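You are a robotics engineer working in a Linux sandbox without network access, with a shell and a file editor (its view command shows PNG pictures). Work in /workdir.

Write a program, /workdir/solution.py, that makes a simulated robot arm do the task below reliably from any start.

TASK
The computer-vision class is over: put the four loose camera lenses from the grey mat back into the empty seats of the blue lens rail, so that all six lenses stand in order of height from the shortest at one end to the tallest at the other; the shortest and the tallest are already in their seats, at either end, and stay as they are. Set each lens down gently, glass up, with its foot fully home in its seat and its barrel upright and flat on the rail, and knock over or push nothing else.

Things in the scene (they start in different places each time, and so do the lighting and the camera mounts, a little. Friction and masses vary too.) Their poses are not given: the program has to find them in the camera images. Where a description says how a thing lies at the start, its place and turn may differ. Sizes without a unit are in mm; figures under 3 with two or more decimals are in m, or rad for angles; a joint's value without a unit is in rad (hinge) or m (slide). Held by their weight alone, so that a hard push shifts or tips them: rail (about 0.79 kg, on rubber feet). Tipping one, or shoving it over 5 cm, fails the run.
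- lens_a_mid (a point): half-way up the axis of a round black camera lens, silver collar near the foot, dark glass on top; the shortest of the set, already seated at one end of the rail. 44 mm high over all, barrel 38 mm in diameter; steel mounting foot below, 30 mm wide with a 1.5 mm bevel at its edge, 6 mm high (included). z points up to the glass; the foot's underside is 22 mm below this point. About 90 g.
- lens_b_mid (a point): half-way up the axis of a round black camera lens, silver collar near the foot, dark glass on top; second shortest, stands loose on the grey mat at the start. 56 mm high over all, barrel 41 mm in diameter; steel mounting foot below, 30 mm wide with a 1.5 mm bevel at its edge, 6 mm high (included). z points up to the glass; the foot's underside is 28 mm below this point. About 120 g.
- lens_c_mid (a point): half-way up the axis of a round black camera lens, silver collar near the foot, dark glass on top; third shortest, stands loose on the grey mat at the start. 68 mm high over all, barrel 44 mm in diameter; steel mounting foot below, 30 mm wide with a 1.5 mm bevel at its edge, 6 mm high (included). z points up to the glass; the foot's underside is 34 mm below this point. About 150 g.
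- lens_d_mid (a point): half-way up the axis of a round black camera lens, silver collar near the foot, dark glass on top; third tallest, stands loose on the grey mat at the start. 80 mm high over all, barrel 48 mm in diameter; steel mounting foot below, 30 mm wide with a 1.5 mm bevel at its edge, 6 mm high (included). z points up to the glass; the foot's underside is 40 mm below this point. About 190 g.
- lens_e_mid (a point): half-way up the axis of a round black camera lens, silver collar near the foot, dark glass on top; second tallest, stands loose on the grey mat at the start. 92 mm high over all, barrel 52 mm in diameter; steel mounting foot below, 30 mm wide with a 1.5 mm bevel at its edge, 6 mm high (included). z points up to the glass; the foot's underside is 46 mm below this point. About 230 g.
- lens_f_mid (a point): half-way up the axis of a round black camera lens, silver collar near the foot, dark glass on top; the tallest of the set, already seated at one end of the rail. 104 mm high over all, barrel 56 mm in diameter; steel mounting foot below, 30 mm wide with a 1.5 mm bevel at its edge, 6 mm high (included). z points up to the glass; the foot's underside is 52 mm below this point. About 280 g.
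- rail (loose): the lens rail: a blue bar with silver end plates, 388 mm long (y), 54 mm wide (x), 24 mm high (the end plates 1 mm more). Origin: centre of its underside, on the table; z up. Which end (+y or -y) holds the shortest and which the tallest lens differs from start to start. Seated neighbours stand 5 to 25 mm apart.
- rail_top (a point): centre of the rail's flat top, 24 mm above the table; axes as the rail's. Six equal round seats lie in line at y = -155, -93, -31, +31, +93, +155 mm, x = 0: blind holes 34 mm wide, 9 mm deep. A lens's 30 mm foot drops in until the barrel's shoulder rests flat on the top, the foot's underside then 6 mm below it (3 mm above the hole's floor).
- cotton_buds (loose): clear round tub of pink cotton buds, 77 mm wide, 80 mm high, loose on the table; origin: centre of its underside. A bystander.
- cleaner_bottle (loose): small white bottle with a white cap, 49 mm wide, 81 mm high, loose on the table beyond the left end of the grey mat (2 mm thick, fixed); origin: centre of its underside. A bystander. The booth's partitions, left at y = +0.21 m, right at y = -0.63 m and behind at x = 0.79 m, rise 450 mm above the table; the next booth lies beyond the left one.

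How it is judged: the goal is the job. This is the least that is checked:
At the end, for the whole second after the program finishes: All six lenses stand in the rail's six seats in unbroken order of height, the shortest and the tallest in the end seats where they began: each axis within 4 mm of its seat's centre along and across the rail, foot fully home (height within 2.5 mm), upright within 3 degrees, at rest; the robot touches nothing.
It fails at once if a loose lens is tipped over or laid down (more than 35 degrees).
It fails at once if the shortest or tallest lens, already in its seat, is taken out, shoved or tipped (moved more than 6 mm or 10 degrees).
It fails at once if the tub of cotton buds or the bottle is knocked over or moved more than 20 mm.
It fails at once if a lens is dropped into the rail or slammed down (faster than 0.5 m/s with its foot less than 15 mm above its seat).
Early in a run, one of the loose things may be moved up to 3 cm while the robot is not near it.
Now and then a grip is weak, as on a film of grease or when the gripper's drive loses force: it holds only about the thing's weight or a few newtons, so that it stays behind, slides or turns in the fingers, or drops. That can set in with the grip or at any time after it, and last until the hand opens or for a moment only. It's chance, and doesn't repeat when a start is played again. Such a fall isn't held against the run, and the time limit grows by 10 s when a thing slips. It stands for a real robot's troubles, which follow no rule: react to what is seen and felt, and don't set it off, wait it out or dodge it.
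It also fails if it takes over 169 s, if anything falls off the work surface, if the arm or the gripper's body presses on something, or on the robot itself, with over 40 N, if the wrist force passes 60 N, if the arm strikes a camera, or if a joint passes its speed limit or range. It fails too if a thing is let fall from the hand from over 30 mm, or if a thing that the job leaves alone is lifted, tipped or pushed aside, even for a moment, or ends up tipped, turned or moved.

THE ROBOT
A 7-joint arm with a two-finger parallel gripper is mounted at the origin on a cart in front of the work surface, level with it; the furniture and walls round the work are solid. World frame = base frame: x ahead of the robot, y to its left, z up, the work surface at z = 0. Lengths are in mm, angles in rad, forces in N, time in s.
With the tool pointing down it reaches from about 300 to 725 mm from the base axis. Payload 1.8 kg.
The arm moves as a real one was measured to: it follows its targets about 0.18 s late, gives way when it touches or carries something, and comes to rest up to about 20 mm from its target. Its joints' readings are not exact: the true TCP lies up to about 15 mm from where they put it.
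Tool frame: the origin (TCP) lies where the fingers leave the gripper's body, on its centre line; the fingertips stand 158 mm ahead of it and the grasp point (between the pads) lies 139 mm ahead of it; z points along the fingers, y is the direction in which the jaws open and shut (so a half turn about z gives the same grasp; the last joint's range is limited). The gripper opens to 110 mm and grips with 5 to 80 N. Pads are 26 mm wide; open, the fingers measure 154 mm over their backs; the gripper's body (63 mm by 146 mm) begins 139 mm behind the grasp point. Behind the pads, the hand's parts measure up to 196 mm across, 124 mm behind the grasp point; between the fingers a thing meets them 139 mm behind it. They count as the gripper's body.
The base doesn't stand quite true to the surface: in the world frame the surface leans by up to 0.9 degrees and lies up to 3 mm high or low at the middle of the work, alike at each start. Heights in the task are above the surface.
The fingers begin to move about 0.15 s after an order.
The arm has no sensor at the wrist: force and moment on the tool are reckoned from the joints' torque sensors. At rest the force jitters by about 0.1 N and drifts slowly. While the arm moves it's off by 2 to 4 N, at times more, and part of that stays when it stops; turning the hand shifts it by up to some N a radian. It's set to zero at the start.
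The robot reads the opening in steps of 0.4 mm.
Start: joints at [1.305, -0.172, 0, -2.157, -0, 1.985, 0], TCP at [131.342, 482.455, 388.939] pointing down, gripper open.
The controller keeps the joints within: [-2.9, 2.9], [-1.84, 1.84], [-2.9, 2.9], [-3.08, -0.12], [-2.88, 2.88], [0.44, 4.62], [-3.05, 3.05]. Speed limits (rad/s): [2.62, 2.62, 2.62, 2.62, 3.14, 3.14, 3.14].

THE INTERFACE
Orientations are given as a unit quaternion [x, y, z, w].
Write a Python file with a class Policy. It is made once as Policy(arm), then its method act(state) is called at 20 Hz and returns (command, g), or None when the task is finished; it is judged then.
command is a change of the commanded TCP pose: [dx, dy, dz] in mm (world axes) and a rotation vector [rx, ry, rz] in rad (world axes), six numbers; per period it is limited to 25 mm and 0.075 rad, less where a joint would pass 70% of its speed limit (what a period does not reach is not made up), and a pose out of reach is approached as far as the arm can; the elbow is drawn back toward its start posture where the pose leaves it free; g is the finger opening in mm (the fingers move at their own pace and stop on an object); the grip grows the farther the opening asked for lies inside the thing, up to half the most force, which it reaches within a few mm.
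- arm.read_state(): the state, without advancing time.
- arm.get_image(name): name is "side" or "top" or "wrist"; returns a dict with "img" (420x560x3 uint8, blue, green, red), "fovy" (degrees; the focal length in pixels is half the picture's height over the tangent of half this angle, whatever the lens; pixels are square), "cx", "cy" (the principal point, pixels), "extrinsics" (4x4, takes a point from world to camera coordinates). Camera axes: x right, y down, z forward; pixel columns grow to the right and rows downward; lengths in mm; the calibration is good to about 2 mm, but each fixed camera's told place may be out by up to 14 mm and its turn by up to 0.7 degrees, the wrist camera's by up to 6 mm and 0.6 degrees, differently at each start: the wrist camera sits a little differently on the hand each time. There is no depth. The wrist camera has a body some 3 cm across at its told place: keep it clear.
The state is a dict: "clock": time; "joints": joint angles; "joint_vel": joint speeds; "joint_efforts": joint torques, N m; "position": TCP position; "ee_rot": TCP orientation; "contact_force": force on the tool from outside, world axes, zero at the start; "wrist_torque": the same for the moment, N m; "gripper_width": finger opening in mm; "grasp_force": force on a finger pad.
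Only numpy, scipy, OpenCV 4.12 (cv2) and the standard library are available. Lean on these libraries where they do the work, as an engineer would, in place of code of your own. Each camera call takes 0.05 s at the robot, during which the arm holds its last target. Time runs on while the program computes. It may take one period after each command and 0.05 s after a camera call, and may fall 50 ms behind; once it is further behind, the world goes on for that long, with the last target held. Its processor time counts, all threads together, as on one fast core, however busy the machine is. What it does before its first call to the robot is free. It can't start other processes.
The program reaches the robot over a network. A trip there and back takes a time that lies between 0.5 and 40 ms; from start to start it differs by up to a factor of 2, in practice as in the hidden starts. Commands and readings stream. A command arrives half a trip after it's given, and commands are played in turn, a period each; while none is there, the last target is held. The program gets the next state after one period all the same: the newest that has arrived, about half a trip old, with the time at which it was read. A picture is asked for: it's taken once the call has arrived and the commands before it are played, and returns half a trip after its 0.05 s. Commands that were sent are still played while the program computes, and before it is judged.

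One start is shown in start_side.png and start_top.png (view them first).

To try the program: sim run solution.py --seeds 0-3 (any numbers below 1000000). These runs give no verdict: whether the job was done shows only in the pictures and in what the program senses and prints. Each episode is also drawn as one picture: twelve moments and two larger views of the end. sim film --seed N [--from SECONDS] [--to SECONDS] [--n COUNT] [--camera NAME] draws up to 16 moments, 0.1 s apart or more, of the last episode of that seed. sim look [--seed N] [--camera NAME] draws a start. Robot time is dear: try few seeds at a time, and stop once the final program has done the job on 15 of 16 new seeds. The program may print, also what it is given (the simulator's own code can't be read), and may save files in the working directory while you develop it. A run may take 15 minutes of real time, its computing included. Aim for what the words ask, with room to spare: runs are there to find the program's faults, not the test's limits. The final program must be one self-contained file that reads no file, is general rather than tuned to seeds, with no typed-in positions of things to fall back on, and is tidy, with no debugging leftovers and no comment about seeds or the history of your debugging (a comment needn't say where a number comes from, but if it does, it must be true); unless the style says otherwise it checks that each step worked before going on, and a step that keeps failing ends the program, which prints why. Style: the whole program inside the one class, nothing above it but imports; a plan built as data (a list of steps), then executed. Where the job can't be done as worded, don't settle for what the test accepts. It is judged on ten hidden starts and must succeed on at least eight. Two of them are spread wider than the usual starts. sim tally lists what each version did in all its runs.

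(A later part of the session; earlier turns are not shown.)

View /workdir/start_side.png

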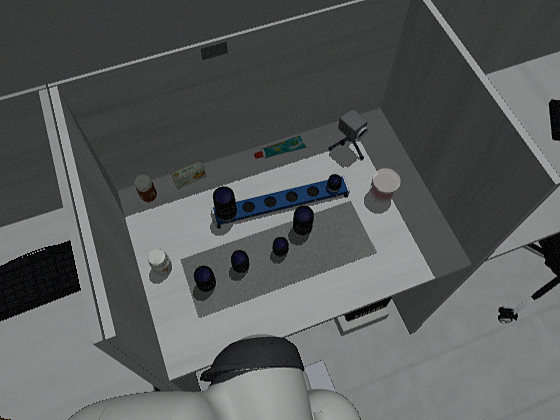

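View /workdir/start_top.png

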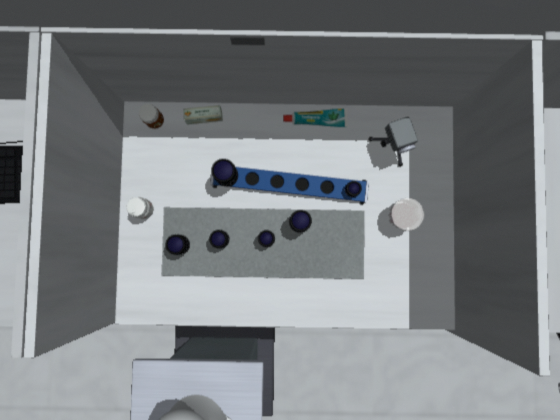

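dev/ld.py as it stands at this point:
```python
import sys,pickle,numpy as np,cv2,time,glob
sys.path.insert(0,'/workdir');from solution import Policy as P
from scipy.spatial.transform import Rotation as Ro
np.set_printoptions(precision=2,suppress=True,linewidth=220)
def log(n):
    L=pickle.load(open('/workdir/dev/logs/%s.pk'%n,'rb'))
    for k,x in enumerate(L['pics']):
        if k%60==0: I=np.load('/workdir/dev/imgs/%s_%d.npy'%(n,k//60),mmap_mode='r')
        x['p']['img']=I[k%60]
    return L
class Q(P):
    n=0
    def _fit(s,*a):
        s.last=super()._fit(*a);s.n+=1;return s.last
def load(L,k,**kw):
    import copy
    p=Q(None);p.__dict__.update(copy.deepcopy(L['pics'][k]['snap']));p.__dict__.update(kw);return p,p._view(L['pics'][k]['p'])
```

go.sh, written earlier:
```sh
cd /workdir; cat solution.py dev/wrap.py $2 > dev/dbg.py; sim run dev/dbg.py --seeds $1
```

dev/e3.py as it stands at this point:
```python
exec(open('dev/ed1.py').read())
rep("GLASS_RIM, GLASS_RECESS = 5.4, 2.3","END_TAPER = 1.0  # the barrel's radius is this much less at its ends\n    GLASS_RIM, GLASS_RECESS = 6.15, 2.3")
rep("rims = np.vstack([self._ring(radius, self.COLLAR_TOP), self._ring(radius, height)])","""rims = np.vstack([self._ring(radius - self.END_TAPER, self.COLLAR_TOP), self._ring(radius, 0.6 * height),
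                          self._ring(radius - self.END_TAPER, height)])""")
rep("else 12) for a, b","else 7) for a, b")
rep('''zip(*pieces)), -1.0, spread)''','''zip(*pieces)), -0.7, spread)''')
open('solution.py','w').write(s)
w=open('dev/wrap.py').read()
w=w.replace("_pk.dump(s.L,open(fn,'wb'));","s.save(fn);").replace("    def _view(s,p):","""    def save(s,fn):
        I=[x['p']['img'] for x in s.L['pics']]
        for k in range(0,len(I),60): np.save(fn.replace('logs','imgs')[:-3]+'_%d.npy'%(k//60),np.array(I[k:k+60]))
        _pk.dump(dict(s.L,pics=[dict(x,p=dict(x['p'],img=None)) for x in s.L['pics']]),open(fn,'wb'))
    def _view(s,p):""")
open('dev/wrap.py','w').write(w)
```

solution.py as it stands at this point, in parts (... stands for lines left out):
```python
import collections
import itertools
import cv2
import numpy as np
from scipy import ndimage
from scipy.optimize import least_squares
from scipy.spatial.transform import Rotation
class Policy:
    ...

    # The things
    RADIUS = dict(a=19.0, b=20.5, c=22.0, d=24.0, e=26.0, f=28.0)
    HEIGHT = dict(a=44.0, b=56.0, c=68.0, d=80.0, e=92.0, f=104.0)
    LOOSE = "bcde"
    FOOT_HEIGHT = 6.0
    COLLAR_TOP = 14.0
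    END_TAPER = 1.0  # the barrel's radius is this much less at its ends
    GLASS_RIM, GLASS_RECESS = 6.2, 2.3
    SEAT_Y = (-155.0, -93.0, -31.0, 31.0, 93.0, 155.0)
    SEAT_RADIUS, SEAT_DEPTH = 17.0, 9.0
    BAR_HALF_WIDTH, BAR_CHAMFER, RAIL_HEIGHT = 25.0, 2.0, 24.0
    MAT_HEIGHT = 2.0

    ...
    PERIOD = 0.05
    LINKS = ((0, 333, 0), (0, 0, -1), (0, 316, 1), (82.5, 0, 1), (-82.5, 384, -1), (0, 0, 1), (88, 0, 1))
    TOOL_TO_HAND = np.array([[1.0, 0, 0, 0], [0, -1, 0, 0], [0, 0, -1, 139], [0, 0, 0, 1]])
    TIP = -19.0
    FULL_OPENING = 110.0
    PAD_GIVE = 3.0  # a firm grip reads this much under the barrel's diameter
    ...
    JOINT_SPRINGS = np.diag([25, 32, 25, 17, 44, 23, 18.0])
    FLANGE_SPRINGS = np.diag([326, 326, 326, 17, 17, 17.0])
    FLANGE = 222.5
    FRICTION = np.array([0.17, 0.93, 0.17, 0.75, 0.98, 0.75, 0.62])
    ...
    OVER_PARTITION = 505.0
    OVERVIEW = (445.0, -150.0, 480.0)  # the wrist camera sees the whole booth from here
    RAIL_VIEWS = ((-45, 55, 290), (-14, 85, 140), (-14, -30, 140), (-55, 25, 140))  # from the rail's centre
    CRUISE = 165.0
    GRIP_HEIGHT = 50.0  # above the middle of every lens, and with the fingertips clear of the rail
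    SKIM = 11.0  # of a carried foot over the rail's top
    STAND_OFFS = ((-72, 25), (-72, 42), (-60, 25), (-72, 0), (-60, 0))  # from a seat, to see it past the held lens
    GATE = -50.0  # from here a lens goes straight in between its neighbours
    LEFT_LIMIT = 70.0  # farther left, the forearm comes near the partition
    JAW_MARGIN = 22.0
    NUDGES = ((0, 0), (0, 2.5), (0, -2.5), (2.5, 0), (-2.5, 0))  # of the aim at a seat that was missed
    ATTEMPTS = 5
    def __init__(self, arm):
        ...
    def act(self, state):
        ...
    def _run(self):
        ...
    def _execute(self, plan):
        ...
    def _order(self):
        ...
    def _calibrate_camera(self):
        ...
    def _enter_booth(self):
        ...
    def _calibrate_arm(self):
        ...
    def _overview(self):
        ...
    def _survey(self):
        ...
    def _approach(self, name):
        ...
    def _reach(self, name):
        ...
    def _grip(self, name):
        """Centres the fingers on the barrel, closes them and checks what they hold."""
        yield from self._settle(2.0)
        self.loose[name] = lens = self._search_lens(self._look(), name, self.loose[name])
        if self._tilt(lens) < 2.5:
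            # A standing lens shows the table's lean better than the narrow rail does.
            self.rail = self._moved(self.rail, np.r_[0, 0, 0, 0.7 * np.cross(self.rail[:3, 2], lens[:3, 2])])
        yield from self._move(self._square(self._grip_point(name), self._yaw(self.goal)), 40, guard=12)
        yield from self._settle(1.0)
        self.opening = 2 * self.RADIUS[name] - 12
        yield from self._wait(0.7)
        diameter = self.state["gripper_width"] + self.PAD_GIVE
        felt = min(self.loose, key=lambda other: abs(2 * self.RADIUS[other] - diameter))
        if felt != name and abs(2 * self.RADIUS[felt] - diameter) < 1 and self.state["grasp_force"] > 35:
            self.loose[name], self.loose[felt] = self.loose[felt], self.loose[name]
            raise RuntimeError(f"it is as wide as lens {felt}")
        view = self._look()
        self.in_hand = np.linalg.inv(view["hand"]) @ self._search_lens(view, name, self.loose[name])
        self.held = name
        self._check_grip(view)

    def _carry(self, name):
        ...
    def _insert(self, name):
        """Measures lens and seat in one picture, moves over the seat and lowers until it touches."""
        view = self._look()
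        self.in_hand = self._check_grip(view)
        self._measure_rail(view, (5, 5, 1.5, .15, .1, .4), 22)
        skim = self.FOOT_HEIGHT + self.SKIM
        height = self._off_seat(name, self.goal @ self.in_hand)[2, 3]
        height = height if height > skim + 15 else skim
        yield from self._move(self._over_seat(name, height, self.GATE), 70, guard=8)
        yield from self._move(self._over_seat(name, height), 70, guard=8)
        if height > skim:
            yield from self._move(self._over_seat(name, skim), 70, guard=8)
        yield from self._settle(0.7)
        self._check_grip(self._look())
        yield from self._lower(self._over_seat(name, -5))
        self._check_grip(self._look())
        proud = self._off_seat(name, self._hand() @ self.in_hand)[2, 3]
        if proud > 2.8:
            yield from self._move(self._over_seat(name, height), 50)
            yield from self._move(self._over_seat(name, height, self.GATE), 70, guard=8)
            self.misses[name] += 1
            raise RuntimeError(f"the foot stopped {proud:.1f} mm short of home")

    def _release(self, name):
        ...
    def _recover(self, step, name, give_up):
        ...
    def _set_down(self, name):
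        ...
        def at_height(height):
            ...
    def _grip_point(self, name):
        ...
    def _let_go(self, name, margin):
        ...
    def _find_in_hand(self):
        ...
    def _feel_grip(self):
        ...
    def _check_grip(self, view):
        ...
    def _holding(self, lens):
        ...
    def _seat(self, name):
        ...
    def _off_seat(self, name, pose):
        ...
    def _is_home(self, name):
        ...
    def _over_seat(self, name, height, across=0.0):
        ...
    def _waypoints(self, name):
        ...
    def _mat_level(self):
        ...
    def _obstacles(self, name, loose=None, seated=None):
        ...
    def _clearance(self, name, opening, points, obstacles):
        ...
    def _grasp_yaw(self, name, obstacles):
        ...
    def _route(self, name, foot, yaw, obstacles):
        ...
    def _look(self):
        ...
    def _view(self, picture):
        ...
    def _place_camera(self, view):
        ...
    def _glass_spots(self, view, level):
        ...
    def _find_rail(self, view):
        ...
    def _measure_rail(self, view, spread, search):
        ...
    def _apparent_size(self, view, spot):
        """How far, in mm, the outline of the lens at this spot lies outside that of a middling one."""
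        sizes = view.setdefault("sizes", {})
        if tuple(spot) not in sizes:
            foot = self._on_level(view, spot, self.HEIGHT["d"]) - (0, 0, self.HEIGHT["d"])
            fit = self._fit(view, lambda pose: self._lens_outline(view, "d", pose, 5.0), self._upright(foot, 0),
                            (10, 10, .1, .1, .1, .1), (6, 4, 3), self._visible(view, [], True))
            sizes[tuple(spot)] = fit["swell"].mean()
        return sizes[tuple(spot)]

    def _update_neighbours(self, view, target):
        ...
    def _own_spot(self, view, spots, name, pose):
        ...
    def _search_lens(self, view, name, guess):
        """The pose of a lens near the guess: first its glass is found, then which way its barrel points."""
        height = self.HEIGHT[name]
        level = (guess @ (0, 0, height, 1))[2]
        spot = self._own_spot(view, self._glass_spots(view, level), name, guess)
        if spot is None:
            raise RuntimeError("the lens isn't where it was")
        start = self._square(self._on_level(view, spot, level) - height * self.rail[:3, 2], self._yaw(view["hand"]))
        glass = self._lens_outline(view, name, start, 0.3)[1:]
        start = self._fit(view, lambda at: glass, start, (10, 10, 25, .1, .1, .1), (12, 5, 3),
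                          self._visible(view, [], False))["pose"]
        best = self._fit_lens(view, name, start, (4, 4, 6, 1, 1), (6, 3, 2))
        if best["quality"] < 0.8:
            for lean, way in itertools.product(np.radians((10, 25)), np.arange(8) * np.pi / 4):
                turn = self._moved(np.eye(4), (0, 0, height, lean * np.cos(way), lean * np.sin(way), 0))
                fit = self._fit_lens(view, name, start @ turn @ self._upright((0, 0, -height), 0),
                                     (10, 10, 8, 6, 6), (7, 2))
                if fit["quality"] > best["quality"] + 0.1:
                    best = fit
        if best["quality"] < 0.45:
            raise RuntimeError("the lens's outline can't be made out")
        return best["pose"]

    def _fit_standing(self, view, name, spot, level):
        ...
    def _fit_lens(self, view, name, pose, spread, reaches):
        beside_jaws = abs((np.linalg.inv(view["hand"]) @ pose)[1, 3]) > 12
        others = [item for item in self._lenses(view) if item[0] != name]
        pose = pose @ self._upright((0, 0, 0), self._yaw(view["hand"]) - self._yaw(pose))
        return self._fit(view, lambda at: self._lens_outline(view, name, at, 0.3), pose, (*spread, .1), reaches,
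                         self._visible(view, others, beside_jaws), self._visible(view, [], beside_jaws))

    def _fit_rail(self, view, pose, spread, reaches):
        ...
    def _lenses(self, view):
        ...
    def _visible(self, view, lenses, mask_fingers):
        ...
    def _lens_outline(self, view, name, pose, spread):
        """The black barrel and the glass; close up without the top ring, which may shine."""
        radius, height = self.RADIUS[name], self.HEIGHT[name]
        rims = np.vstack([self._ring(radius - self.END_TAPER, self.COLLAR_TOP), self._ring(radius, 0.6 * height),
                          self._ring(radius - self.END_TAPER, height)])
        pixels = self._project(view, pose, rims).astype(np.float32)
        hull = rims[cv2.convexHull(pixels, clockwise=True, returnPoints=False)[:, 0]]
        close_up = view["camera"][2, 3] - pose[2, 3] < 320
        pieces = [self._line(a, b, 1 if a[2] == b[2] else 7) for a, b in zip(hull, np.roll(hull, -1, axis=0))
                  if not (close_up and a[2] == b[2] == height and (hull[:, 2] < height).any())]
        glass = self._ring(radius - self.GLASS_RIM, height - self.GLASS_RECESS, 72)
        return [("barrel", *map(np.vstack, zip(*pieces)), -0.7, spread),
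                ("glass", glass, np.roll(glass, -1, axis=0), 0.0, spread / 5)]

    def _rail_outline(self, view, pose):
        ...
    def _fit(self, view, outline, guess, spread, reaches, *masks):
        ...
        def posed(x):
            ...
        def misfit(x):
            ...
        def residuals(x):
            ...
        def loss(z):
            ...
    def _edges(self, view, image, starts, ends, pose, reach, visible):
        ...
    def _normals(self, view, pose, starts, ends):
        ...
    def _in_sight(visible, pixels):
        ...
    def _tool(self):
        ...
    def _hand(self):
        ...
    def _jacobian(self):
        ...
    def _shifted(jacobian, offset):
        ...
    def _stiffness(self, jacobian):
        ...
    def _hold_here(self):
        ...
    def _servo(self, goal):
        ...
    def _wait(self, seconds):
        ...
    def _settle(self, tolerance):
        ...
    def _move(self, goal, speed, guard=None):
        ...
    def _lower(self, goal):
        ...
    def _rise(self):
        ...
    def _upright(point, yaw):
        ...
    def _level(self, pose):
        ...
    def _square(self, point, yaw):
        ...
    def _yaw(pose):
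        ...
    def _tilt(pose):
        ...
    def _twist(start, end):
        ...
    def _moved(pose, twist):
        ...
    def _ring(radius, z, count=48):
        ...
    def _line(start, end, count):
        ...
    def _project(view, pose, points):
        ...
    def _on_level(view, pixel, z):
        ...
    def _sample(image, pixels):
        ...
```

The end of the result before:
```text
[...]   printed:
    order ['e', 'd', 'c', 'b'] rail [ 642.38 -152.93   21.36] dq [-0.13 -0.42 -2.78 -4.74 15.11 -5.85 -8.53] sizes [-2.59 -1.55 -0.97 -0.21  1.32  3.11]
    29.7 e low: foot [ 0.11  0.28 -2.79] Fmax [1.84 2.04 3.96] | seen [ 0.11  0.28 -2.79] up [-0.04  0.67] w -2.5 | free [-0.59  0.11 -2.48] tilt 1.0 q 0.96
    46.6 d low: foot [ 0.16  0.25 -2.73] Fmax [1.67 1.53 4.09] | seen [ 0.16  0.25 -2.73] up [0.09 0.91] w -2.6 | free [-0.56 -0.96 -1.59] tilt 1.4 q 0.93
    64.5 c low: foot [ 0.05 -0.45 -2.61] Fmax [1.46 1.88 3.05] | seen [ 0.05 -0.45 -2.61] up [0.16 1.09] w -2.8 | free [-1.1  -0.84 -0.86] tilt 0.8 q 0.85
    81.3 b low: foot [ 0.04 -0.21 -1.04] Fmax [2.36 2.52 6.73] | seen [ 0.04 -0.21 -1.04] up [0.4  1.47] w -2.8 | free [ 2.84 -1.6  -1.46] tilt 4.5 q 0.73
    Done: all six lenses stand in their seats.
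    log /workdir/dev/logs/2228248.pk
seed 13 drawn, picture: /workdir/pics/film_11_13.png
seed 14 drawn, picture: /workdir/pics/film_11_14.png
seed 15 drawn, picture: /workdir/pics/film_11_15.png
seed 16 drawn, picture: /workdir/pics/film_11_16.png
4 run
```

```bash
cd /workdir; cat > dev/an14.py <<'E'
from ld import *
LG=['2228048','2227931','2229602','2228248','2223547','2222346'];O={}
for n in LG:
    L=log(n)
    fs=[f for f in L['fits'] if f['kind']=='rim']
    print(n,'rail z',[(f['tag'][:3]+f['tag'][-1],round(f['pose'][2,3],1)) for f in fs if f['count']>20 and 'appr' not in f['tag']].__repr__().replace('np.float64',''))
    k=[k for k,x in enumerate(L['pics']) if 'survey' in x['tag']][-1]
    sz=[(f['pose'][:2,3].round(),f['swell'].round(1)) for f in L['fits'] if f['pic']==k and f['reaches']==(6,4,3)]
    if n in LG[:4]: print('   ',' '.join('%s%s'%x for x in sz))
    for nm in 'bcde':
        k=[k for k,x in enumerate(L['pics']) if x['tag']=='grip '+nm][0]
        p,v=load(L,k);R,H=p.RADIUS[nm],p.HEIGHT[nm];T=p._search_lens(v,nm,p.loose[nm]);T0=T
        gl=p._lens_outline(v,nm,T,.01)[1:];T=p._fit(v,lambda at:gl,T,(10,10,20,.01,.01,.01),(5,2),np.ones((420,560),bool))['pose']
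        top=(T@(0,0,H,1))[:3];T=p._moved(p._upright(top,p._yaw(v['hand'])),[0,0,0,-.009,0,0])@p._upright((0,0,-H),0)
        c=(np.linalg.inv(T)@v['camera'])[:3,3];a0=np.arctan2(c[1],c[0]);da=np.arccos(min(1,R/np.hypot(*c[:2])))
        g=v['barrel'];rs=np.arange(-4,4,.1)
        def edge(a,z):
            pr=p._sample(g,p._project(v,T,np.c_[(R+rs)*np.cos(a),(R+rs)*np.sin(a),0*rs+z])[None])[0];return rs[np.convolve(np.gradient(pr),np.ones(9),'same').argmax()]
        O.setdefault(nm,[]).append(np.r_[T0[:2,2]*57,T0[2,3]-T[2,3],[edge(a0+a,14) for a in (-1,-.5,0,.5,1)],[(edge(a0+da,z)+edge(a0-da,z))/2 for z in np.linspace(18,H-2,8)]])
        if n==LG[1]: cv2.imwrite('dev/l_%s.png'%nm,cv2.resize((255*(L['pics'][k]['p']['img'][170:350,190:340]/255.)**.5).astype(np.uint8),None,fx=2.7,fy=2.7,interpolation=cv2.INTER_CUBIC))
for nm in O: print(nm);print(np.array(O[nm]).round(1))
cv2.imwrite('dev/a.png',np.hstack([cv2.imread('dev/l_%s.png'%n) for n in 'bcde']))
E
python3 dev/an14.py
```

View /workdir/dev/a.png

```text
2228048 rail z [('cal ', (27.1)), ('cal ', (26.3)), ('cal ', (25.7)), ('cal ', (22.1)), ('cal ', (24.1)), ('cal ', (22.1)), ('cal ', (23.5)), ('cal ', (22.9)), ('cal ', (20.8)), ('cal ', (21.9)), ('cal ', (22.2)), ('cal ', (23.7)), ('cal ', (23.0)), ('cal ', (21.0)), ('cal ', (22.1)), ('sur ', (22.4)), ('inse', (21.2)), ('insd', (22.0)), ('insc', (22.9)), ('insb', (23.4))]
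    [ 423. -379.][-0.3 -0.1] [ 602. -406.][3.  3.3] [621. -78.][-0.2  0.2] [ 399. -264.][-2.9 -2.6] [501. -52.][1.3 1.4] [427.  17.][-1.8 -1.5]
2227931 rail z [('cal ', (24.6)), ('cal ', (25.6)), ('cal ', (25.3)), ('cal ', (21.8)), ('cal ', (23.7)), ('cal ', (20.6)), ('cal ', (21.5)), ('cal ', (21.2)), ('cal ', (19.2)), ('cal ', (20.2)), ('cal ', (21.2)), ('cal ', (22.1)), ('cal ', (21.8)), ('cal ', (19.7)), ('cal ', (20.7)), ('sur ', (20.8)), ('inse', (20.6)), ('insc', (20.4)), ('insd', (19.4)), ('insb', (19.9))]
    [472.  45.][-3.2 -2.4] [ 439. -234.][-0.1 -0.3] [ 403. -323.][1.3 1.1] [ 456. -126.][-1.5 -1.5] [ 620. -300.][-0.7 -0.3] [603.  21.][3.2 2.8]
2229602 rail z [('cal ', (20.1)), ('cal ', (26.0)), ('cal ', (25.2)), ('cal ', (21.4)), ('cal ', (23.0)), ('cal ', (19.8)), ('cal ', (23.1)), ('cal ', (22.3)), ('cal ', (19.7)), ('cal ', (20.3)), ('cal ', (19.8)), ('cal ', (23.1)), ('cal ', (22.3)), ('cal ', (19.6)), ('cal ', (20.3)), ('sur ', (20.6)), ('inse', (20.0)), ('insd', (19.4)), ('insc', (20.1)), ('insb', (20.9))]
    [ 391. -166.][1.3 1.1] [629. 139.][3.1 3.1] [ 384. -338.][-1.9 -1.5] [ 463. -104.][ 0.  -0.1] [ 572. -183.][-2.8  2. ] [465. -31.][-2.8 -2.7]
2228248 rail z [('cal ', (24.9)), ('cal ', (26.2)), ('cal ', (25.8)), ('cal ', (23.4)), ('cal ', (23.2)), ('cal ', (21.1)), ('cal ', (22.6)), ('cal ', (22.3)), ('cal ', (21.3)), ('cal ', (20.3)), ('cal ', (21.1)), ('cal ', (22.7)), ('cal ', (22.3)), ('cal ', (21.4)), ('cal ', (20.3)), ('sur ', (21.5)), ('inse', (21.8)), ('insd', (22.0)), ('insc', (22.6)), ('insb', (23.3))]
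    [639.  -3.][-1.8 -0.1] [ 637. -318.][3.1 3.1] [419. -65.][-0.3 -0.1] [ 477. -193.][1.5 1.2] [ 399. -285.][-1.6 -1.5] [ 408. -172.][-2.7 -2.5]
2223547 rail z [('sur ', (24.9)), ('sur ', (25.4)), ('sur ', (24.4)), ('sur ', (20.6)), ('sur ', (22.6)), ('sur ', (22.7)), ('sur ', (24.3)), ('sur ', (23.3)), ('sur ', (20.7)), ('sur ', (21.8)), ('sur ', (22.9)), ('sur ', (24.5)), ('sur ', (23.4)), ('sur ', (20.9)), ('sur ', (22.0)), ('insd', (21.9)), ('insc', (21.9)), ('insb', (21.9)), ('inse', (21.6)), ('inse', (21.4))]
2222346 rail z [('sur ', (20.6)), ('sur ', (26.0)), ('sur ', (24.7)), ('sur ', (20.9)), ('sur ', (23.0)), ('sur ', (20.6)), ('sur ', (23.9)), ('sur ', (22.4)), ('sur ', (19.9)), ('sur ', (21.1)), ('sur ', (20.7)), ('sur ', (24.0)), ('sur ', (22.4)), ('sur ', (20.0)), ('sur ', (21.1)), ('insc', (20.4)), ('inse', (20.9)), ('insd', (21.5)), ('insb', (21.7))]
b
[[-0.1  0.8  1.7 -1.2 -1.8 -1.3 -1.  -0.3  0.3  0.4  0.2  0.2  0.  -0.3 -0.4 -0.6]
 [-0.5  1.9  1.6 -1.  -1.8  0.3 -1.6 -0.5 -0.   0.3  0.3 -0.  -0.2 -0.2 -0.5 -0.6]
 [ 0.3  1.6  1.1 -0.9 -0.2 -2.2  0.1 -0.6 -0.2  0.1  0.1 -0.2 -0.6 -0.4 -0.6 -0.6]
 [ 0.5  1.7  1.4 -0.6  0.1 -0.5 -0.3 -1.2  0.   0.1  0.1  0.3 -0.2 -0.5 -0.6 -0.5]
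 [-0.4  0.3  0.4 -1.6 -1.9 -2.2 -1.8 -1.3 -0.9 -0.5 -0.2 -0.8 -0.9 -0.9 -1.  -0.9]
 [-0.1  1.1  0.4 -0.9 -0.7 -2.1 -2.2 -0.7 -0.5 -0.1 -0.1 -0.2 -0.5 -0.6 -0.9 -0.9]]
c
[[-0.1  0.5  1.4 -0.5 -1.1 -1.  -0.9 -0.3 -0.3  0.2 -0.   0.2  0.3  0.4  0.2 -0.4]
 [-0.2  1.2  2.1 -0.6 -0.7 -0.8 -0.5 -0.1  0.2  0.1  0.4  0.4  0.4  0.3  0.1 -0.4]
 [ 0.3  1.1  1.5 -0.1 -0.2 -0.4 -0.6 -0.8  0.3  0.2  0.1  0.1  0.2  0.2 -0.1 -0.2]
 [ 0.2  1.2  2.7 -0.4 -0.5 -0.1 -0.5 -0.5  0.3  0.4  0.3  0.5  0.4  0.4  0.1 -0.4]
 [-0.1  1.1  0.8 -0.6 -0.6 -0.8 -0.5 -0.4  0.2  0.2 -0.1 -0.  -0.1 -0.1 -0.1 -0.8]
 [-0.1  0.7  0.7 -0.8 -1.5 -1.5 -1.1 -1.2 -0.6 -0.5 -0.5 -0.1 -0.3 -0.3 -0.4 -0.7]]
d
[[ 0.   0.7  1.4 -0.4 -0.7 -0.8 -0.8 -0.6  0.2  0.7  0.2  0.3  0.4  0.4 -0.  -0.5]
 [-0.2  1.3  1.8 -0.3 -0.3 -0.3  0.1 -0.2  0.7  0.6  0.6  0.6  0.7  0.5  0.  -0.3]
 [ 0.1  0.9  0.8 -0.6 -0.5 -0.4 -0.4 -0.8 -0.3  0.1  0.   0.3  0.3  0.2 -0.2 -0.5]
 [ 0.2  1.   1.1 -0.1  0.1 -0.1 -0.4 -0.5  0.6  0.1  0.4  0.5  0.4  0.4 -0.1 -0.5]
 [-0.1  0.7  0.4 -1.3 -1.2 -1.2 -1.1 -1.  -0.4 -0.3 -0.6 -0.4 -0.3 -0.3 -0.6 -1. ]
 [-0.1  0.7  0.7 -1.  -1.1 -1.4 -0.9 -0.9 -0.7  0.  -0.  -0.2 -0.  -0.  -0.4 -0.6]]
e
[[-0.2  0.6  0.6 -0.7 -1.  -0.8 -0.9 -0.4  0.2  0.2 -0.1  0.3  0.3  0.2 -0.4 -0.7]
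 [-0.1  1.   0.8 -0.7 -0.6 -0.6 -0.2 -0.6  0.3 -0.8  0.4  0.5  0.4  0.3 -0.3 -0.5]
 [ 0.1  0.7  0.6 -0.7 -1.  -0.7 -0.8 -1.  -0.3  0.2 -0.2  0.2  0.2  0.1 -0.4 -0.5]
 [-0.   1.   0.7 -0.2 -0.6 -0.5 -0.3 -0.9  0.2  0.2 -0.1  0.3  0.5  0.2 -0.3 -0.5]
 [-0.4  0.4  0.4 -2.1 -1.6 -1.4 -1.3 -1.1 -0.4 -0.1 -0.4 -0.3 -0.  -0.3 -0.7 -0.9]
 [-0.1  0.5  0.5 -1.4 -1.5 -1.3 -0.8 -1.  -0.7 -0.2 -0.2 -0.1  0.1 -0.1 -0.6 -0.7]]
```

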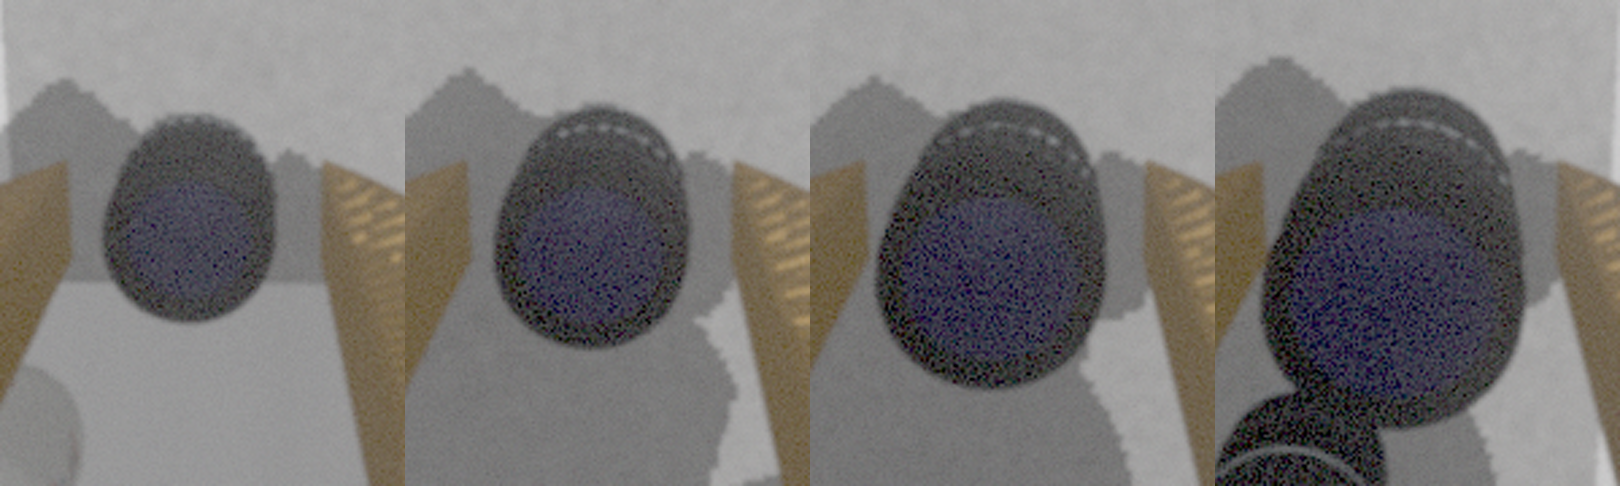

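```bash
cd /workdir; cat > dev/e5.py <<'E'
exec(open('dev/ed1.py').read())
rep("END_TAPER = 1.0","END_TAPER = 0.8")
rep("6.2, 2.3","6.28, 2.3")
rep("-0.7, spread)","-0.5, spread)")
rep("spread / 5)]","spread / 10)]")
rep("name, at, 0.3)","name, at, 0.6)");rep("name, start, 0.3)","name, start, 0.6)")
rep('"d", pose, 5.0)','"d", pose, 10.0)')
rep('''            # A standing lens shows the table's lean better than the narrow rail does.
            self.rail = self._moved(self.rail, np.r_[0, 0, 0, 0.7 * np.cross(self.rail[:3, 2], lens[:3, 2])])
''','''            # A standing lens, the taller the better, shows the table's lean more truly than the narrow rail.
            lean = np.cross(self.rail[:3, 2], lens[:3, 2]) * (self.HEIGHT[name] / self.HEIGHT["f"]) ** 3
            self.rail = self._moved(self.rail, np.r_[0, 0, 0, lean])
''')
rep('''        if best["quality"] < 0.8:
''','''        if best["quality"] < 0.75:
            needed = best["quality"] + 0.12
''')
rep('''fit["quality"] > best["quality"] + 0.1:''','''fit["quality"] > max(needed, best["quality"]):''')
rep("self._over_seat(name, -5)","self._over_seat(name, -6)")
open('solution.py','w').write(s)
E
python3 dev/e5.py; cat > dev/an15.py <<'E'
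from ld import *
for n in sys.argv[1:]:
    L=log(n);print(n)
    for nm in 'bcde':
        out=[]
        for tag in ('approach','grip','release'):
            k=[k for k,x in enumerate(L['pics']) if x['tag']==tag+' '+nm][-1]
            p,v=load(L,k);q=[];o=p._fit_lens
            def fl(*a): r=o(*a);q.append(r['quality']);return r
            p._fit_lens=fl;T=p._search_lens(v,nm,p.loose[nm]);out.append('q%.2f/%.2f tilt%s'%(q[0],max(q),(T[:2,2]*57).round(1)))
        print('  ',nm,*out,p._off_seat(nm,T)[:3,3])
E
python3 dev/an15.py 2228048 2227931 2229602 2228248 2223547 2222346
```

```text
2228048
   b q0.96/0.96 tilt[0.  0.7] q0.93/0.93 tilt[-1.   1.1] q0.93/0.93 tilt[-0.6 -0.8] [-0.5   2.29 -1.24]
   c q0.95/0.95 tilt[-0.1  1. ] q0.90/0.90 tilt[-1.   0.8] q0.88/0.88 tilt[-0.   0.3] [-0.82  1.6  -1.52]
   d q0.92/0.92 tilt[-0.2  1.2] q0.88/0.88 tilt[-0.5  1. ] q0.98/0.98 tilt[0.1 1. ] [-0.89  0.02 -0.64]
   e q0.99/0.99 tilt[-0.2  0.6] q0.94/0.94 tilt[-0.5  0.6] q1.00/1.00 tilt[0.2 1. ] [-0.45  0.98  0.03]
2227931
   b q0.93/0.93 tilt[-1.1  0.8] q0.93/0.93 tilt[-0.7  2.5] q0.80/0.80 tilt[-0.4  0.3] [-0.02  2.08 -1.42]
   c q1.00/1.00 tilt[-0.5  1.1] q0.88/0.88 tilt[-0.7  1.5] q0.86/0.86 tilt[-0.2  0.4] [-0.09  1.75 -0.77]
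   d q0.95/0.95 tilt[-0.4  0.6] q0.88/0.88 tilt[-0.4  1.2] q0.91/0.91 tilt[-0.   0.5] [-0.18  1.47  0.22]
   e q0.89/0.89 tilt[-0.3  0.4] q0.91/0.91 tilt[-0.2  1. ] q0.95/0.95 tilt[-0.1  0.5] [-0.22  0.66 -0.33]
2229602
   b q1.00/1.00 tilt[0.1 0.8] q0.80/0.80 tilt[-0.1  1.6] q0.83/0.83 tilt[0.1 1.1] [ 0.01  1.29 -3.42]
   c q1.00/1.00 tilt[0.2 1.1] q0.86/0.86 tilt[-0.1  1.5] q0.94/0.94 tilt[0.1 0.6] [-0.7   1.14 -1.21]
   d q0.97/0.97 tilt[0.1 0.6] q0.84/0.84 tilt[-0.   0.8] q0.97/0.97 tilt[-0.1  0.7] [-0.52  0.82  0.33]
   e q0.99/0.99 tilt[-0.   0.5] q0.86/0.86 tilt[-0.1  0.7] q0.97/0.97 tilt[-0.2  0.8] [-0.41  0.72  0.17]
2228248
   b q0.96/0.96 tilt[0.7 1. ] q0.78/0.78 tilt[-0.1  1.7] q0.82/0.82 tilt[0.1 0.4] [-0.35  2.21 -2.64]
   c q0.96/0.96 tilt[0.4 1. ] q0.87/0.87 tilt[-0.7  1.5] q0.90/0.90 tilt[0.1 0.9] [-0.8   0.57 -1.56]
   d q0.97/0.97 tilt[0.2 0.7] q0.89/0.89 tilt[-0.2  1.1] q0.96/0.96 tilt[0.  1.3] [-0.11  0.62 -2.24]
   e q0.99/0.99 tilt[-0.   0.7] q0.93/0.93 tilt[-0.3  0.6] q0.96/0.96 tilt[0.3 1. ] [-0.37  1.06 -2.71]
2223547
   b q1.00/1.00 tilt[-0.2  0.4] q0.91/0.91 tilt[-1.   0.2] q0.95/0.95 tilt[-0.8 -0.2] [-0.19  1.49 -0.45]
   c q1.00/1.00 tilt[-0.2  1.4] q0.89/0.89 tilt[-0.7  1. ] q0.91/0.91 tilt[-0.2  0.4] [-0.73  0.85 -0.05]
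   d q1.00/1.00 tilt[-0.   0.8] q0.92/0.92 tilt[-0.5  0.5] q0.96/0.96 tilt[-0.3  0.4] [-0.62  0.45 -0.03]
   e q1.00/1.00 tilt[-0.3  0.5] q0.92/0.92 tilt[-0.6  0.4] q0.98/0.98 tilt[-0.4  0.6] [-0.02  0.63 -0.03]
2222346
   b q0.99/0.99 tilt[0.1 0. ] q0.87/0.87 tilt[-0.8  1.3] q0.90/0.90 tilt[-0.3 -0.3] [-0.65  1.41 -0.12]
   c q1.00/1.00 tilt[0.2 1.1] q0.90/0.90 tilt[-0.4  1. ] q0.89/0.89 tilt[-0.1  0.4] [-0.67  1.04 -0.71]
   d q1.00/1.00 tilt[0.1 0.8] q0.94/0.94 tilt[2.6 1. ] q0.99/0.99 tilt[-0.1  0.4] [-0.84  0.33 -1.05]
   e q1.00/1.00 tilt[0.1 0.5] q0.93/0.93 tilt[-0.2  0.6] q1.00/1.00 tilt[0. 1.] [-0.31 -0.02 -0.88]
```

```bash
cd /workdir; cat > dev/probe.py <<'E'

_P2=Policy
class Policy(_P2):
    def _release(s,n):
        s.tag='probe';z=s._off_seat(n,s._hand()@s.in_hand)[2,3]+1.0;out=[]
        for ax in (0,1):
            for sg in (1,-1):
                tr=s.trim.copy();hist=[]
                for i in range(1,30):
                    d=np.array([0,0,z]);d[ax]=sg*.17*i
                    yield s._servo(s._holding(s._seat(n)@s._upright(d,-np.pi/2)))
                    e=s._off_seat(n,s._hand()@s.in_hand)[ax,3];x=s._off_seat(n,s.expected@s.in_hand)[ax,3];hist.append(e)
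                    if i>16 and sg*(x-e)>1.3: break
                out.append(sg*max(sg*np.array(hist)));s.trim=tr
                yield from s._move(s._over_seat(n,z),30); yield from s._wait(.3)
        out=np.array(out);print('WALLS',out,'centre',out.reshape(2,2).mean(1),end=' ')
        yield from super()._release(n)
E
bash dev/go.sh 17-18 dev/probe.py
```

```text
seed 17: ran (109.17 s, 1.66 s of it while the program computed)
  peaks (forces smoothed over 0.04 s; joint_speed as a share of its limit): {'wrist_N': 6.03, 'joint_speed': 0.38}
  printed:
    order ['e', 'c', 'd', 'b'] rail [ 612.35 -235.53   23.25] dq [-0.05 -2.89 -2.93 -4.01 14.69 -6.43 -9.44] sizes [-3.6  -2.56 -1.65 -0.2   1.16  3.08]
    29.7 e low: foot [ 0.08  0.11 -0.63] Fmax [1.54 1.85 6.65] WALLS [ 2.48 -1.7   1.45 -3.27] centre [ 0.39 -0.91] | seen [ 0.01  0.72 -0.18] up [-0.08  0.29] w -2.5 | free [-0.43  0.07 -0.86] tilt 0.4 q 0.96
    52.3 c low: foot [ 0.02 -0.16  0.2 ] Fmax [3.68 2.79 6.11] WALLS [ 2.46 -0.95  0.9  -3.72] centre [ 0.75 -1.41] | seen [0.79 0.43 0.5 ] up [-0.11  0.33] w -2.4 | free [-0.23  1.09 -1.01] tilt 0.2 q 0.91
    76.0 d low: foot [ 0.17  0.53 -0.05] Fmax [2.63 1.74 5.49] WALLS [ 2.2  -1.52  0.8  -3.78] centre [ 0.34 -1.49] | seen [-0.17 -0.44  0.12] up [-0.2   0.27] w -2.6 | free [-0.69  0.34 -0.61] tilt 0.2 q 0.96
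    99.0 b low: foot [0.1  0.37 0.09] Fmax [1.33 1.69 6.84] WALLS [ 2.36 -1.75  1.07 -3.59] centre [ 0.3  -1.26] | seen [ 0.57 -0.43  0.25] up [-0.23  0.27] w -2.8 | free [ 0.29  1.47 -0.67] tilt 0.6 q 0.97
    Done: all six lenses stand in their seats.
    log /workdir/dev/logs/2232631.pk
seed 18: ran (123.98 s, 1.62 s of it while the program computed)
  peaks (forces smoothed over 0.04 s; joint_speed as a share of its limit): {'wrist_N': 6.49, 'joint_speed': 0.4}
  printed:
    order ['e', 'c', 'b', 'd'] rail [616.07 -44.59  20.95] dq [-0.1  -0.72 -5.02 -2.42 14.43 -6.41 -7.93] sizes [-3.59 -2.83 -1.59 -0.17  1.19  3.11]
    36.9 e low: foot [-0.13  0.5  -1.37] Fmax [3.13 2.39 4.72] WALLS [ 2.82 -1.51  3.67 -3.12] centre [0.65 0.27] | seen [-0.48  0.37 -0.22] up [-0.15  0.18] w -3.2 | free [-0.47  0.23 -1.11] tilt 0.3 q 0.97
    59.9 c low: foot [0.09 0.01 0.3 ] Fmax [3.22 1.78 6.5 ] WALLS [ 2.67 -0.53  0.74 -3.76] centre [ 1.07 -1.51] | seen [ 0.07 -0.19  1.37] up [-0.2   0.15] w -3.6 | free [-0.87  1.02 -0.77] tilt 0.2 q 0.88
    80.7 b low: foot [0.   0.17 0.81] Fmax [2.37 1.88 6.4 ] WALLS [ 2.47 -1.11  0.98 -3.74] centre [ 0.68 -1.38] | seen [0.01 0.32 1.53] up [-0.25  0.1 ] w -4.3 | free [-0.49  2.09 -0.96] tilt 0.9 q 0.94
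    97.7 s: carry d failed: the grip has weakened to 15 N
    101.5 d low: foot [ -89.97 -200.    -17.4 ] Fmax [2.44 4.2  5.38] 114.0 d low: foot [ 0.13 -0.13 -0.6 ] Fmax [1.86 1.46 6.86] WALLS [ 2.29 -1.3   1.08 -3.71] centre [ 0.49 -1.32] | seen [-0.45  0.48  0.16] up [-0.22  0.16] w -3.0 | free [-0.82  1.38 -1.56] tilt 0.1 q 0.95
    Done: all six lenses stand in their seats.
    log /workdir/dev/logs/2233913.pk
seed 17 drawn, picture: /workdir/pics/film_13_17.png
seed 18 drawn, picture: /workdir/pics/film_13_18.png
2 run
```

```bash
cd /workdir; cat > dev/e6.py <<'E'
exec(open('dev/ed1.py').read())
rep('''        others = [item for''','''        gripped = self.state["gripper_width"] < 2 * self.RADIUS[name]
        others = [item for''')
rep("self._visible(view, others, beside_jaws),","self._visible(view, others, beside_jaws or gripped),")
open('solution.py','w').write(s)
E
python3 dev/e6.py; cat > dev/an16.py <<'E'
from ld import *
W={'2232631':dict(e=(.39,-.91),c=(.75,-1.41),d=(.34,-1.49),b=(.3,-1.26)),'2233913':dict(e=(.65,-1.2),c=(1.07,-1.51),b=(.68,-1.38),d=(.49,-1.32))}
class V(Q):
    SP=.6;SW=-.5
    def _lens_outline(s,v,n,p,sp):
        o=super()._lens_outline(v,n,p,sp);o[0]=o[0][:3]+(s.SW,s.SP);return o
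for SP,SW in ((.6,-.5),(.3,-.5),(.15,-.5),(.15,-.2)):
  R=[]
  for n in W:
    L=log(n)
    for nm in 'bcde':
        k=[k for k,x in enumerate(L['pics']) if x['tag']=='insert '+nm][0];kg=[k for k,x in enumerate(L['pics']) if x['tag']=='grip '+nm][-1]
        old=L['pics'][k+1]['snap']['in_hand']
        p,v=load(L,kg);p.__class__=V;p.SP,p.SW=SP,SW;ih=np.linalg.inv(v['hand'])@p._search_lens(v,nm,p.loose[nm])
        p,v=load(L,k,in_hand=ih);p.__class__=V;p.SP,p.SW=SP,SW;new=p._check_grip(v);d=(new-old)[:3,3]
        R.append(np.r_[W[n][nm][0]+d[1],W[n][nm][1]-d[0],d[2],p.last['counts'][0],p.last['quality'],p.last['swell'][0],new[:2,2]*57])
  print(SP,SW);print(np.array(R))
E
python3 dev/an16.py
```

```text
0.6 -0.5
[[-0.05 -0.54 -0.06 22.    0.99 -0.39  0.   -0.23]
 [ 0.36 -0.83 -0.16 21.    1.   -0.2  -0.29 -0.17]
 [ 0.07 -1.18 -0.12 21.    1.   -0.24 -0.13 -0.25]
 [ 0.23 -0.73  0.04 21.    1.   -0.34 -0.23 -0.14]
 [ 0.4  -0.32 -0.12 17.    1.   -0.4   0.6  -0.72]
 [ 0.35 -0.71 -0.16 19.    1.   -0.18 -0.3  -0.32]
 [ 0.28 -0.85 -0.12 20.    1.   -0.26 -0.53 -0.04]
 [ 0.43 -0.9   0.04 19.    1.   -0.19 -0.35 -0.14]]
0.3 -0.5
[[-0.04 -0.69  0.01 22.    0.99 -0.48 -0.13 -0.24]
 [ 0.37 -1.08 -0.   21.    1.   -0.41 -0.45 -0.2 ]
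 [ 0.04 -1.37 -0.04 21.    0.99 -0.42 -0.25 -0.23]
 [ 0.2  -0.83  0.07 21.    1.   -0.45 -0.29 -0.12]
 [ 0.49 -0.22 -0.19 17.    1.   -0.47  0.68 -0.81]
 [ 0.32 -0.98 -0.01 19.    1.   -0.41 -0.48 -0.31]
 [ 0.27 -1.04 -0.04 20.    1.   -0.42 -0.64 -0.04]
 [ 0.39 -1.1   0.12 20.    1.   -0.42 -0.45 -0.12]]
0.15 -0.5
[[-0.04 -0.72  0.03 22.    0.99 -0.5  -0.16 -0.25]
 [ 0.36 -1.16  0.02 21.    1.   -0.48 -0.52 -0.19]
 [ 0.02 -1.43 -0.01 21.    0.99 -0.48 -0.28 -0.22]
 [ 0.21 -0.85  0.08 21.    1.   -0.49 -0.3  -0.13]
 [ 0.5  -0.24 -0.17 17.    1.   -0.49  0.66 -0.82]
 [ 0.32 -1.07  0.04 19.    1.   -0.47 -0.53 -0.31]
 [ 0.25 -1.11 -0.   20.    1.   -0.48 -0.68 -0.03]
 [ 0.37 -1.16  0.15 20.    1.   -0.48 -0.49 -0.11]]
0.15 -0.2
[[-0.02 -0.32 -0.27 22.    0.99 -0.21  0.16 -0.24]
 [ 0.36 -0.84 -0.15 21.    1.   -0.18 -0.29 -0.18]
 [ 0.07 -1.12 -0.17 21.    1.   -0.19 -0.1  -0.25]
 [ 0.25 -0.58 -0.03 21.    1.   -0.19 -0.15 -0.15]
 [ 0.5   0.11 -0.38 18.    1.   -0.19  0.94 -0.8 ]
 [ 0.35 -0.71 -0.19 19.    1.   -0.18 -0.31 -0.31]
 [ 0.28 -0.8  -0.16 20.    1.   -0.19 -0.5  -0.04]
 [ 0.43 -0.88  0.04 19.    1.   -0.18 -0.34 -0.14]]
```

```bash
cd /workdir; sed -i 's/END_TAPER = 0.8/END_TAPER = 0.5/' solution.py; cat > dev/slip.py <<'E'

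_P2=Policy
class Policy(_P2):
    weak=None;done=()
    def act(s,st):
        if s.weak:
            st=dict(st,grasp_force=40. if s.weak[1] else 14.,gripper_width=st['gripper_width']-(2.5 if st['gripper_width']>2*s.RADIUS[s.weak[0]]-2 else 0))
        r=super().act(st)
        if r is None: return r
        if s.held and s.held not in s.done and not s.weak:
            if not s.done and not hasattr(s,'k0'): s.k0=int(abs(s.rail[1,3]))%4
            x=s._off_seat(s.held,s._hand()@s.in_hand)[:3,3];case=(len(s.done)+s.k0)%4
            sp=np.linalg.norm((s.goal-s._hand())[:2,3])
            if [s.tag.startswith('carry') and sp>18 and x[2]>10,'insert' in s.tag and x[0]>-46,'insert' in s.tag and x[0]>-32,'insert' in s.tag and x[0]>-16][case]:
                s.weak=(s.held,case in (0,2) or s.k0%2);s.done+=(s.held,);print('\n%.1f SLIP'%st['clock'],s.weak,'case',case,x)
        if s.weak:
            d=2*s.RADIUS[s.weak[0]]
            if r[1]>d: s.weak=None
            else: r=(r[0],d+.3 if st['gripper_width']>d-5 else r[1])
        return r
E
bash dev/go.sh 19-20 dev/slip.py
```

```text
seed 19: ran (165.96 s, 3.48 s of it while the program computed)
  peaks (forces smoothed over 0.04 s; joint_speed as a share of its limit): {'wrist_N': 19.66, 'joint_speed': 0.64}
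  printed:
    order ['e', 'c', 'd', 'b'] rail [ 605.81 -226.91   22.93] dq [-0.   -1.78 -3.11 -0.71 16.63 -7.41 -8.33] sizes [-3.54 -2.76 -1.62 -0.05  1.11  3.11]
    
    27.7 SLIP ('e', True) case 2 [-28.62  -0.66  17.25]
    28.1 s: insert e failed: the lens slipped in the fingers
    29.8 e low: foot [-8.7  -0.01 -5.05] Fmax [3.19 1.4  6.11] 33.3 s: carry e failed: the grip has weakened to 21 N
    34.6 e low: foot [-12.63  -0.68   4.44] Fmax [1.35 1.31 9.66] 43.3 e low: foot [ 0.   -0.01 -0.25] Fmax [2.57 1.69 8.5 ] | seen [ 0.   -0.01 -0.25] up [1.11 0.14] w -2.5 | free [-0.34  0.61 -0.99] tilt 1.8 q 0.94
    
    56.5 SLIP ('c', 0) case 3 [-14.63   1.6   17.3 ]
    56.6 s: insert c failed: the grip has weakened to 14 N
    59.2 c low: foot [-10.63   0.83  -5.24] Fmax [3.7  1.8  5.79] 69.3 c low: foot [-0.09 -0.09 -1.32] Fmax [1.57 2.51 5.78] | seen [-0.09 -0.09 -1.32] up [0.5  0.05] w -3.2 | free [-0.74  0.61 -2.18] tilt 1.2 q 0.87
    
    78.6 SLIP ('d', True) case 0 [-157.19  193.59   17.04]
    78.9 s: carry d failed: the lens slipped in the fingers
    80.7 d low: foot [-143.02  174.34  -25.27] Fmax [2.96 1.97 1.19] 93.4 d low: foot [ 0.2   0.45 -1.17] Fmax [2.73 1.66 5.68] | seen [ 0.2   0.45 -1.17] up [-0.56 -0.11] w -3.0 | free [-0.07  1.47 -2.52] tilt 0.5 q 0.92
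    
    104.2 SLIP ('b', 0) case 1 [-45.81   0.46  17.82]
    104.3 s: insert b failed: the grip has weakened to 14 N
    105.8 b low: foot [-42.95  -1.42  12.17] Fmax [3.76 1.61 9.77] 109.9 s: grip b failed: the lens is askew in the fingers
    113.5 b low: foot [-27.35  -2.45 -15.66] Fmax [ 8.91  3.18 18.34] 116.0 s: grip b failed: the hand met something
    128.4 s: insert b failed: the rail's seats can't be made out
    130.5 s: insert b failed: the rail's seats can't be made out
    132.7 b low: foot [-77.03  27.39 -19.25] Fmax [ 3.34  1.92 10.77] 153.8 s: insert b failed: the hand met something
    162.7 b low: foot [-0.65  1.11 -4.32] Fmax [ 3.7   2.14 12.7 ] | seen [-0.65  1.11 -4.32] up [-0.21  0.2 ] w -3.6 | free [-0.32  2.94 -5.07] tilt 0.8 q 0.87
    Done: all six lenses stand in their seats.
    log /workdir/dev/logs/2239324.pk
seed 20: ran (127.23 s, 1.68 s of it while the program computed)
  peaks (forces smoothed over 0.04 s; joint_speed as a share of its limit): {'wrist_N': 13.84, 'joint_speed': 0.39}
  printed:
    order ['e', 'd', 'c', 'b'] rail [593.77 -77.02  21.15] dq [-0.11 -1.83 -1.56 -3.25 14.6  -6.2  -6.14] sizes [-3.63 -2.65 -1.82 -0.15  1.16  2.97]
    
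    24.6 SLIP ('e', 1) case 1 [-41.27  -0.52  18.6 ]
    25.0 s: insert e failed: the lens slipped in the fingers
    26.6 e low: foot [-19.06   0.18  -3.14] Fmax [1.92 1.84 6.39] 36.0 e low: foot [-0.01  0.06 -2.06] Fmax [1.44 1.76 5.84] | seen [-0.01  0.06 -2.06] up [-0.    0.28] w -2.5 | free [-0.16  0.62 -1.47] tilt 0.2 q 0.92
    
    50.3 SLIP ('d', True) case 2 [-28.08   0.75  17.53]
    50.7 s: insert d failed: the lens slipped in the fingers
    51.7 d low: foot [-5.25  1.01  2.93] Fmax [2.24 2.2  8.34] 62.7 d low: foot [-0.06  0.01 -1.91] Fmax [2.02 1.68 6.27] | seen [-0.06  0.01 -1.91] up [-0.09  0.18] w -2.3 | free [-0.64  0.74 -2.03] tilt 0.1 q 0.97
    74.3 s: carry c failed: the grip has weakened to 17 N
    78.4 c low: foot [-112.06 -151.66  -21.67] Fmax [1.91 3.11 4.32] 81.9 s: carry c failed: the grip has weakened to 20 N
    86.0 c low: foot [-110.1  -152.56  -21.63] Fmax [1.79 3.31 3.54] 
    94.9 SLIP ('c', 1) case 3 [-14.05   1.01  17.73]
    95.6 s: insert c failed: the lens slipped in the fingers
    96.8 c low: foot [-1.01  0.41 -7.39] Fmax [1.67 0.71 1.71] | seen [-0.7  -0.84 -1.95] up [-0.18  0.07] w 8.9 | free [-0.79  0.55 -2.26] tilt 0.4 q 0.92
    
    105.4 SLIP ('b', True) case 0 [-191.71  -78.45   17.71]
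    105.9 s: carry b failed: the lens slipped in the fingers
    107.9 b low: foot [-174.93  -61.89  -23.61] Fmax [4.19 4.05 2.29] 109.7 s: grip b failed: the hand met something
    124.1 b low: foot [ 0.02 -0.25 -4.06] Fmax [1.68 1.29 2.58] | seen [ 0.02 -0.25 -4.06] up [-0.07  0.11] w -4.0 | free [-0.4   0.54 -3.39] tilt 0.7 q 0.83
    Done: all six lenses stand in their seats.
    log /workdir/dev/logs/2237496.pk
seed 19 drawn, picture: /workdir/pics/film_15_19.png
seed 20 drawn, picture: /workdir/pics/film_15_20.png
2 run
```

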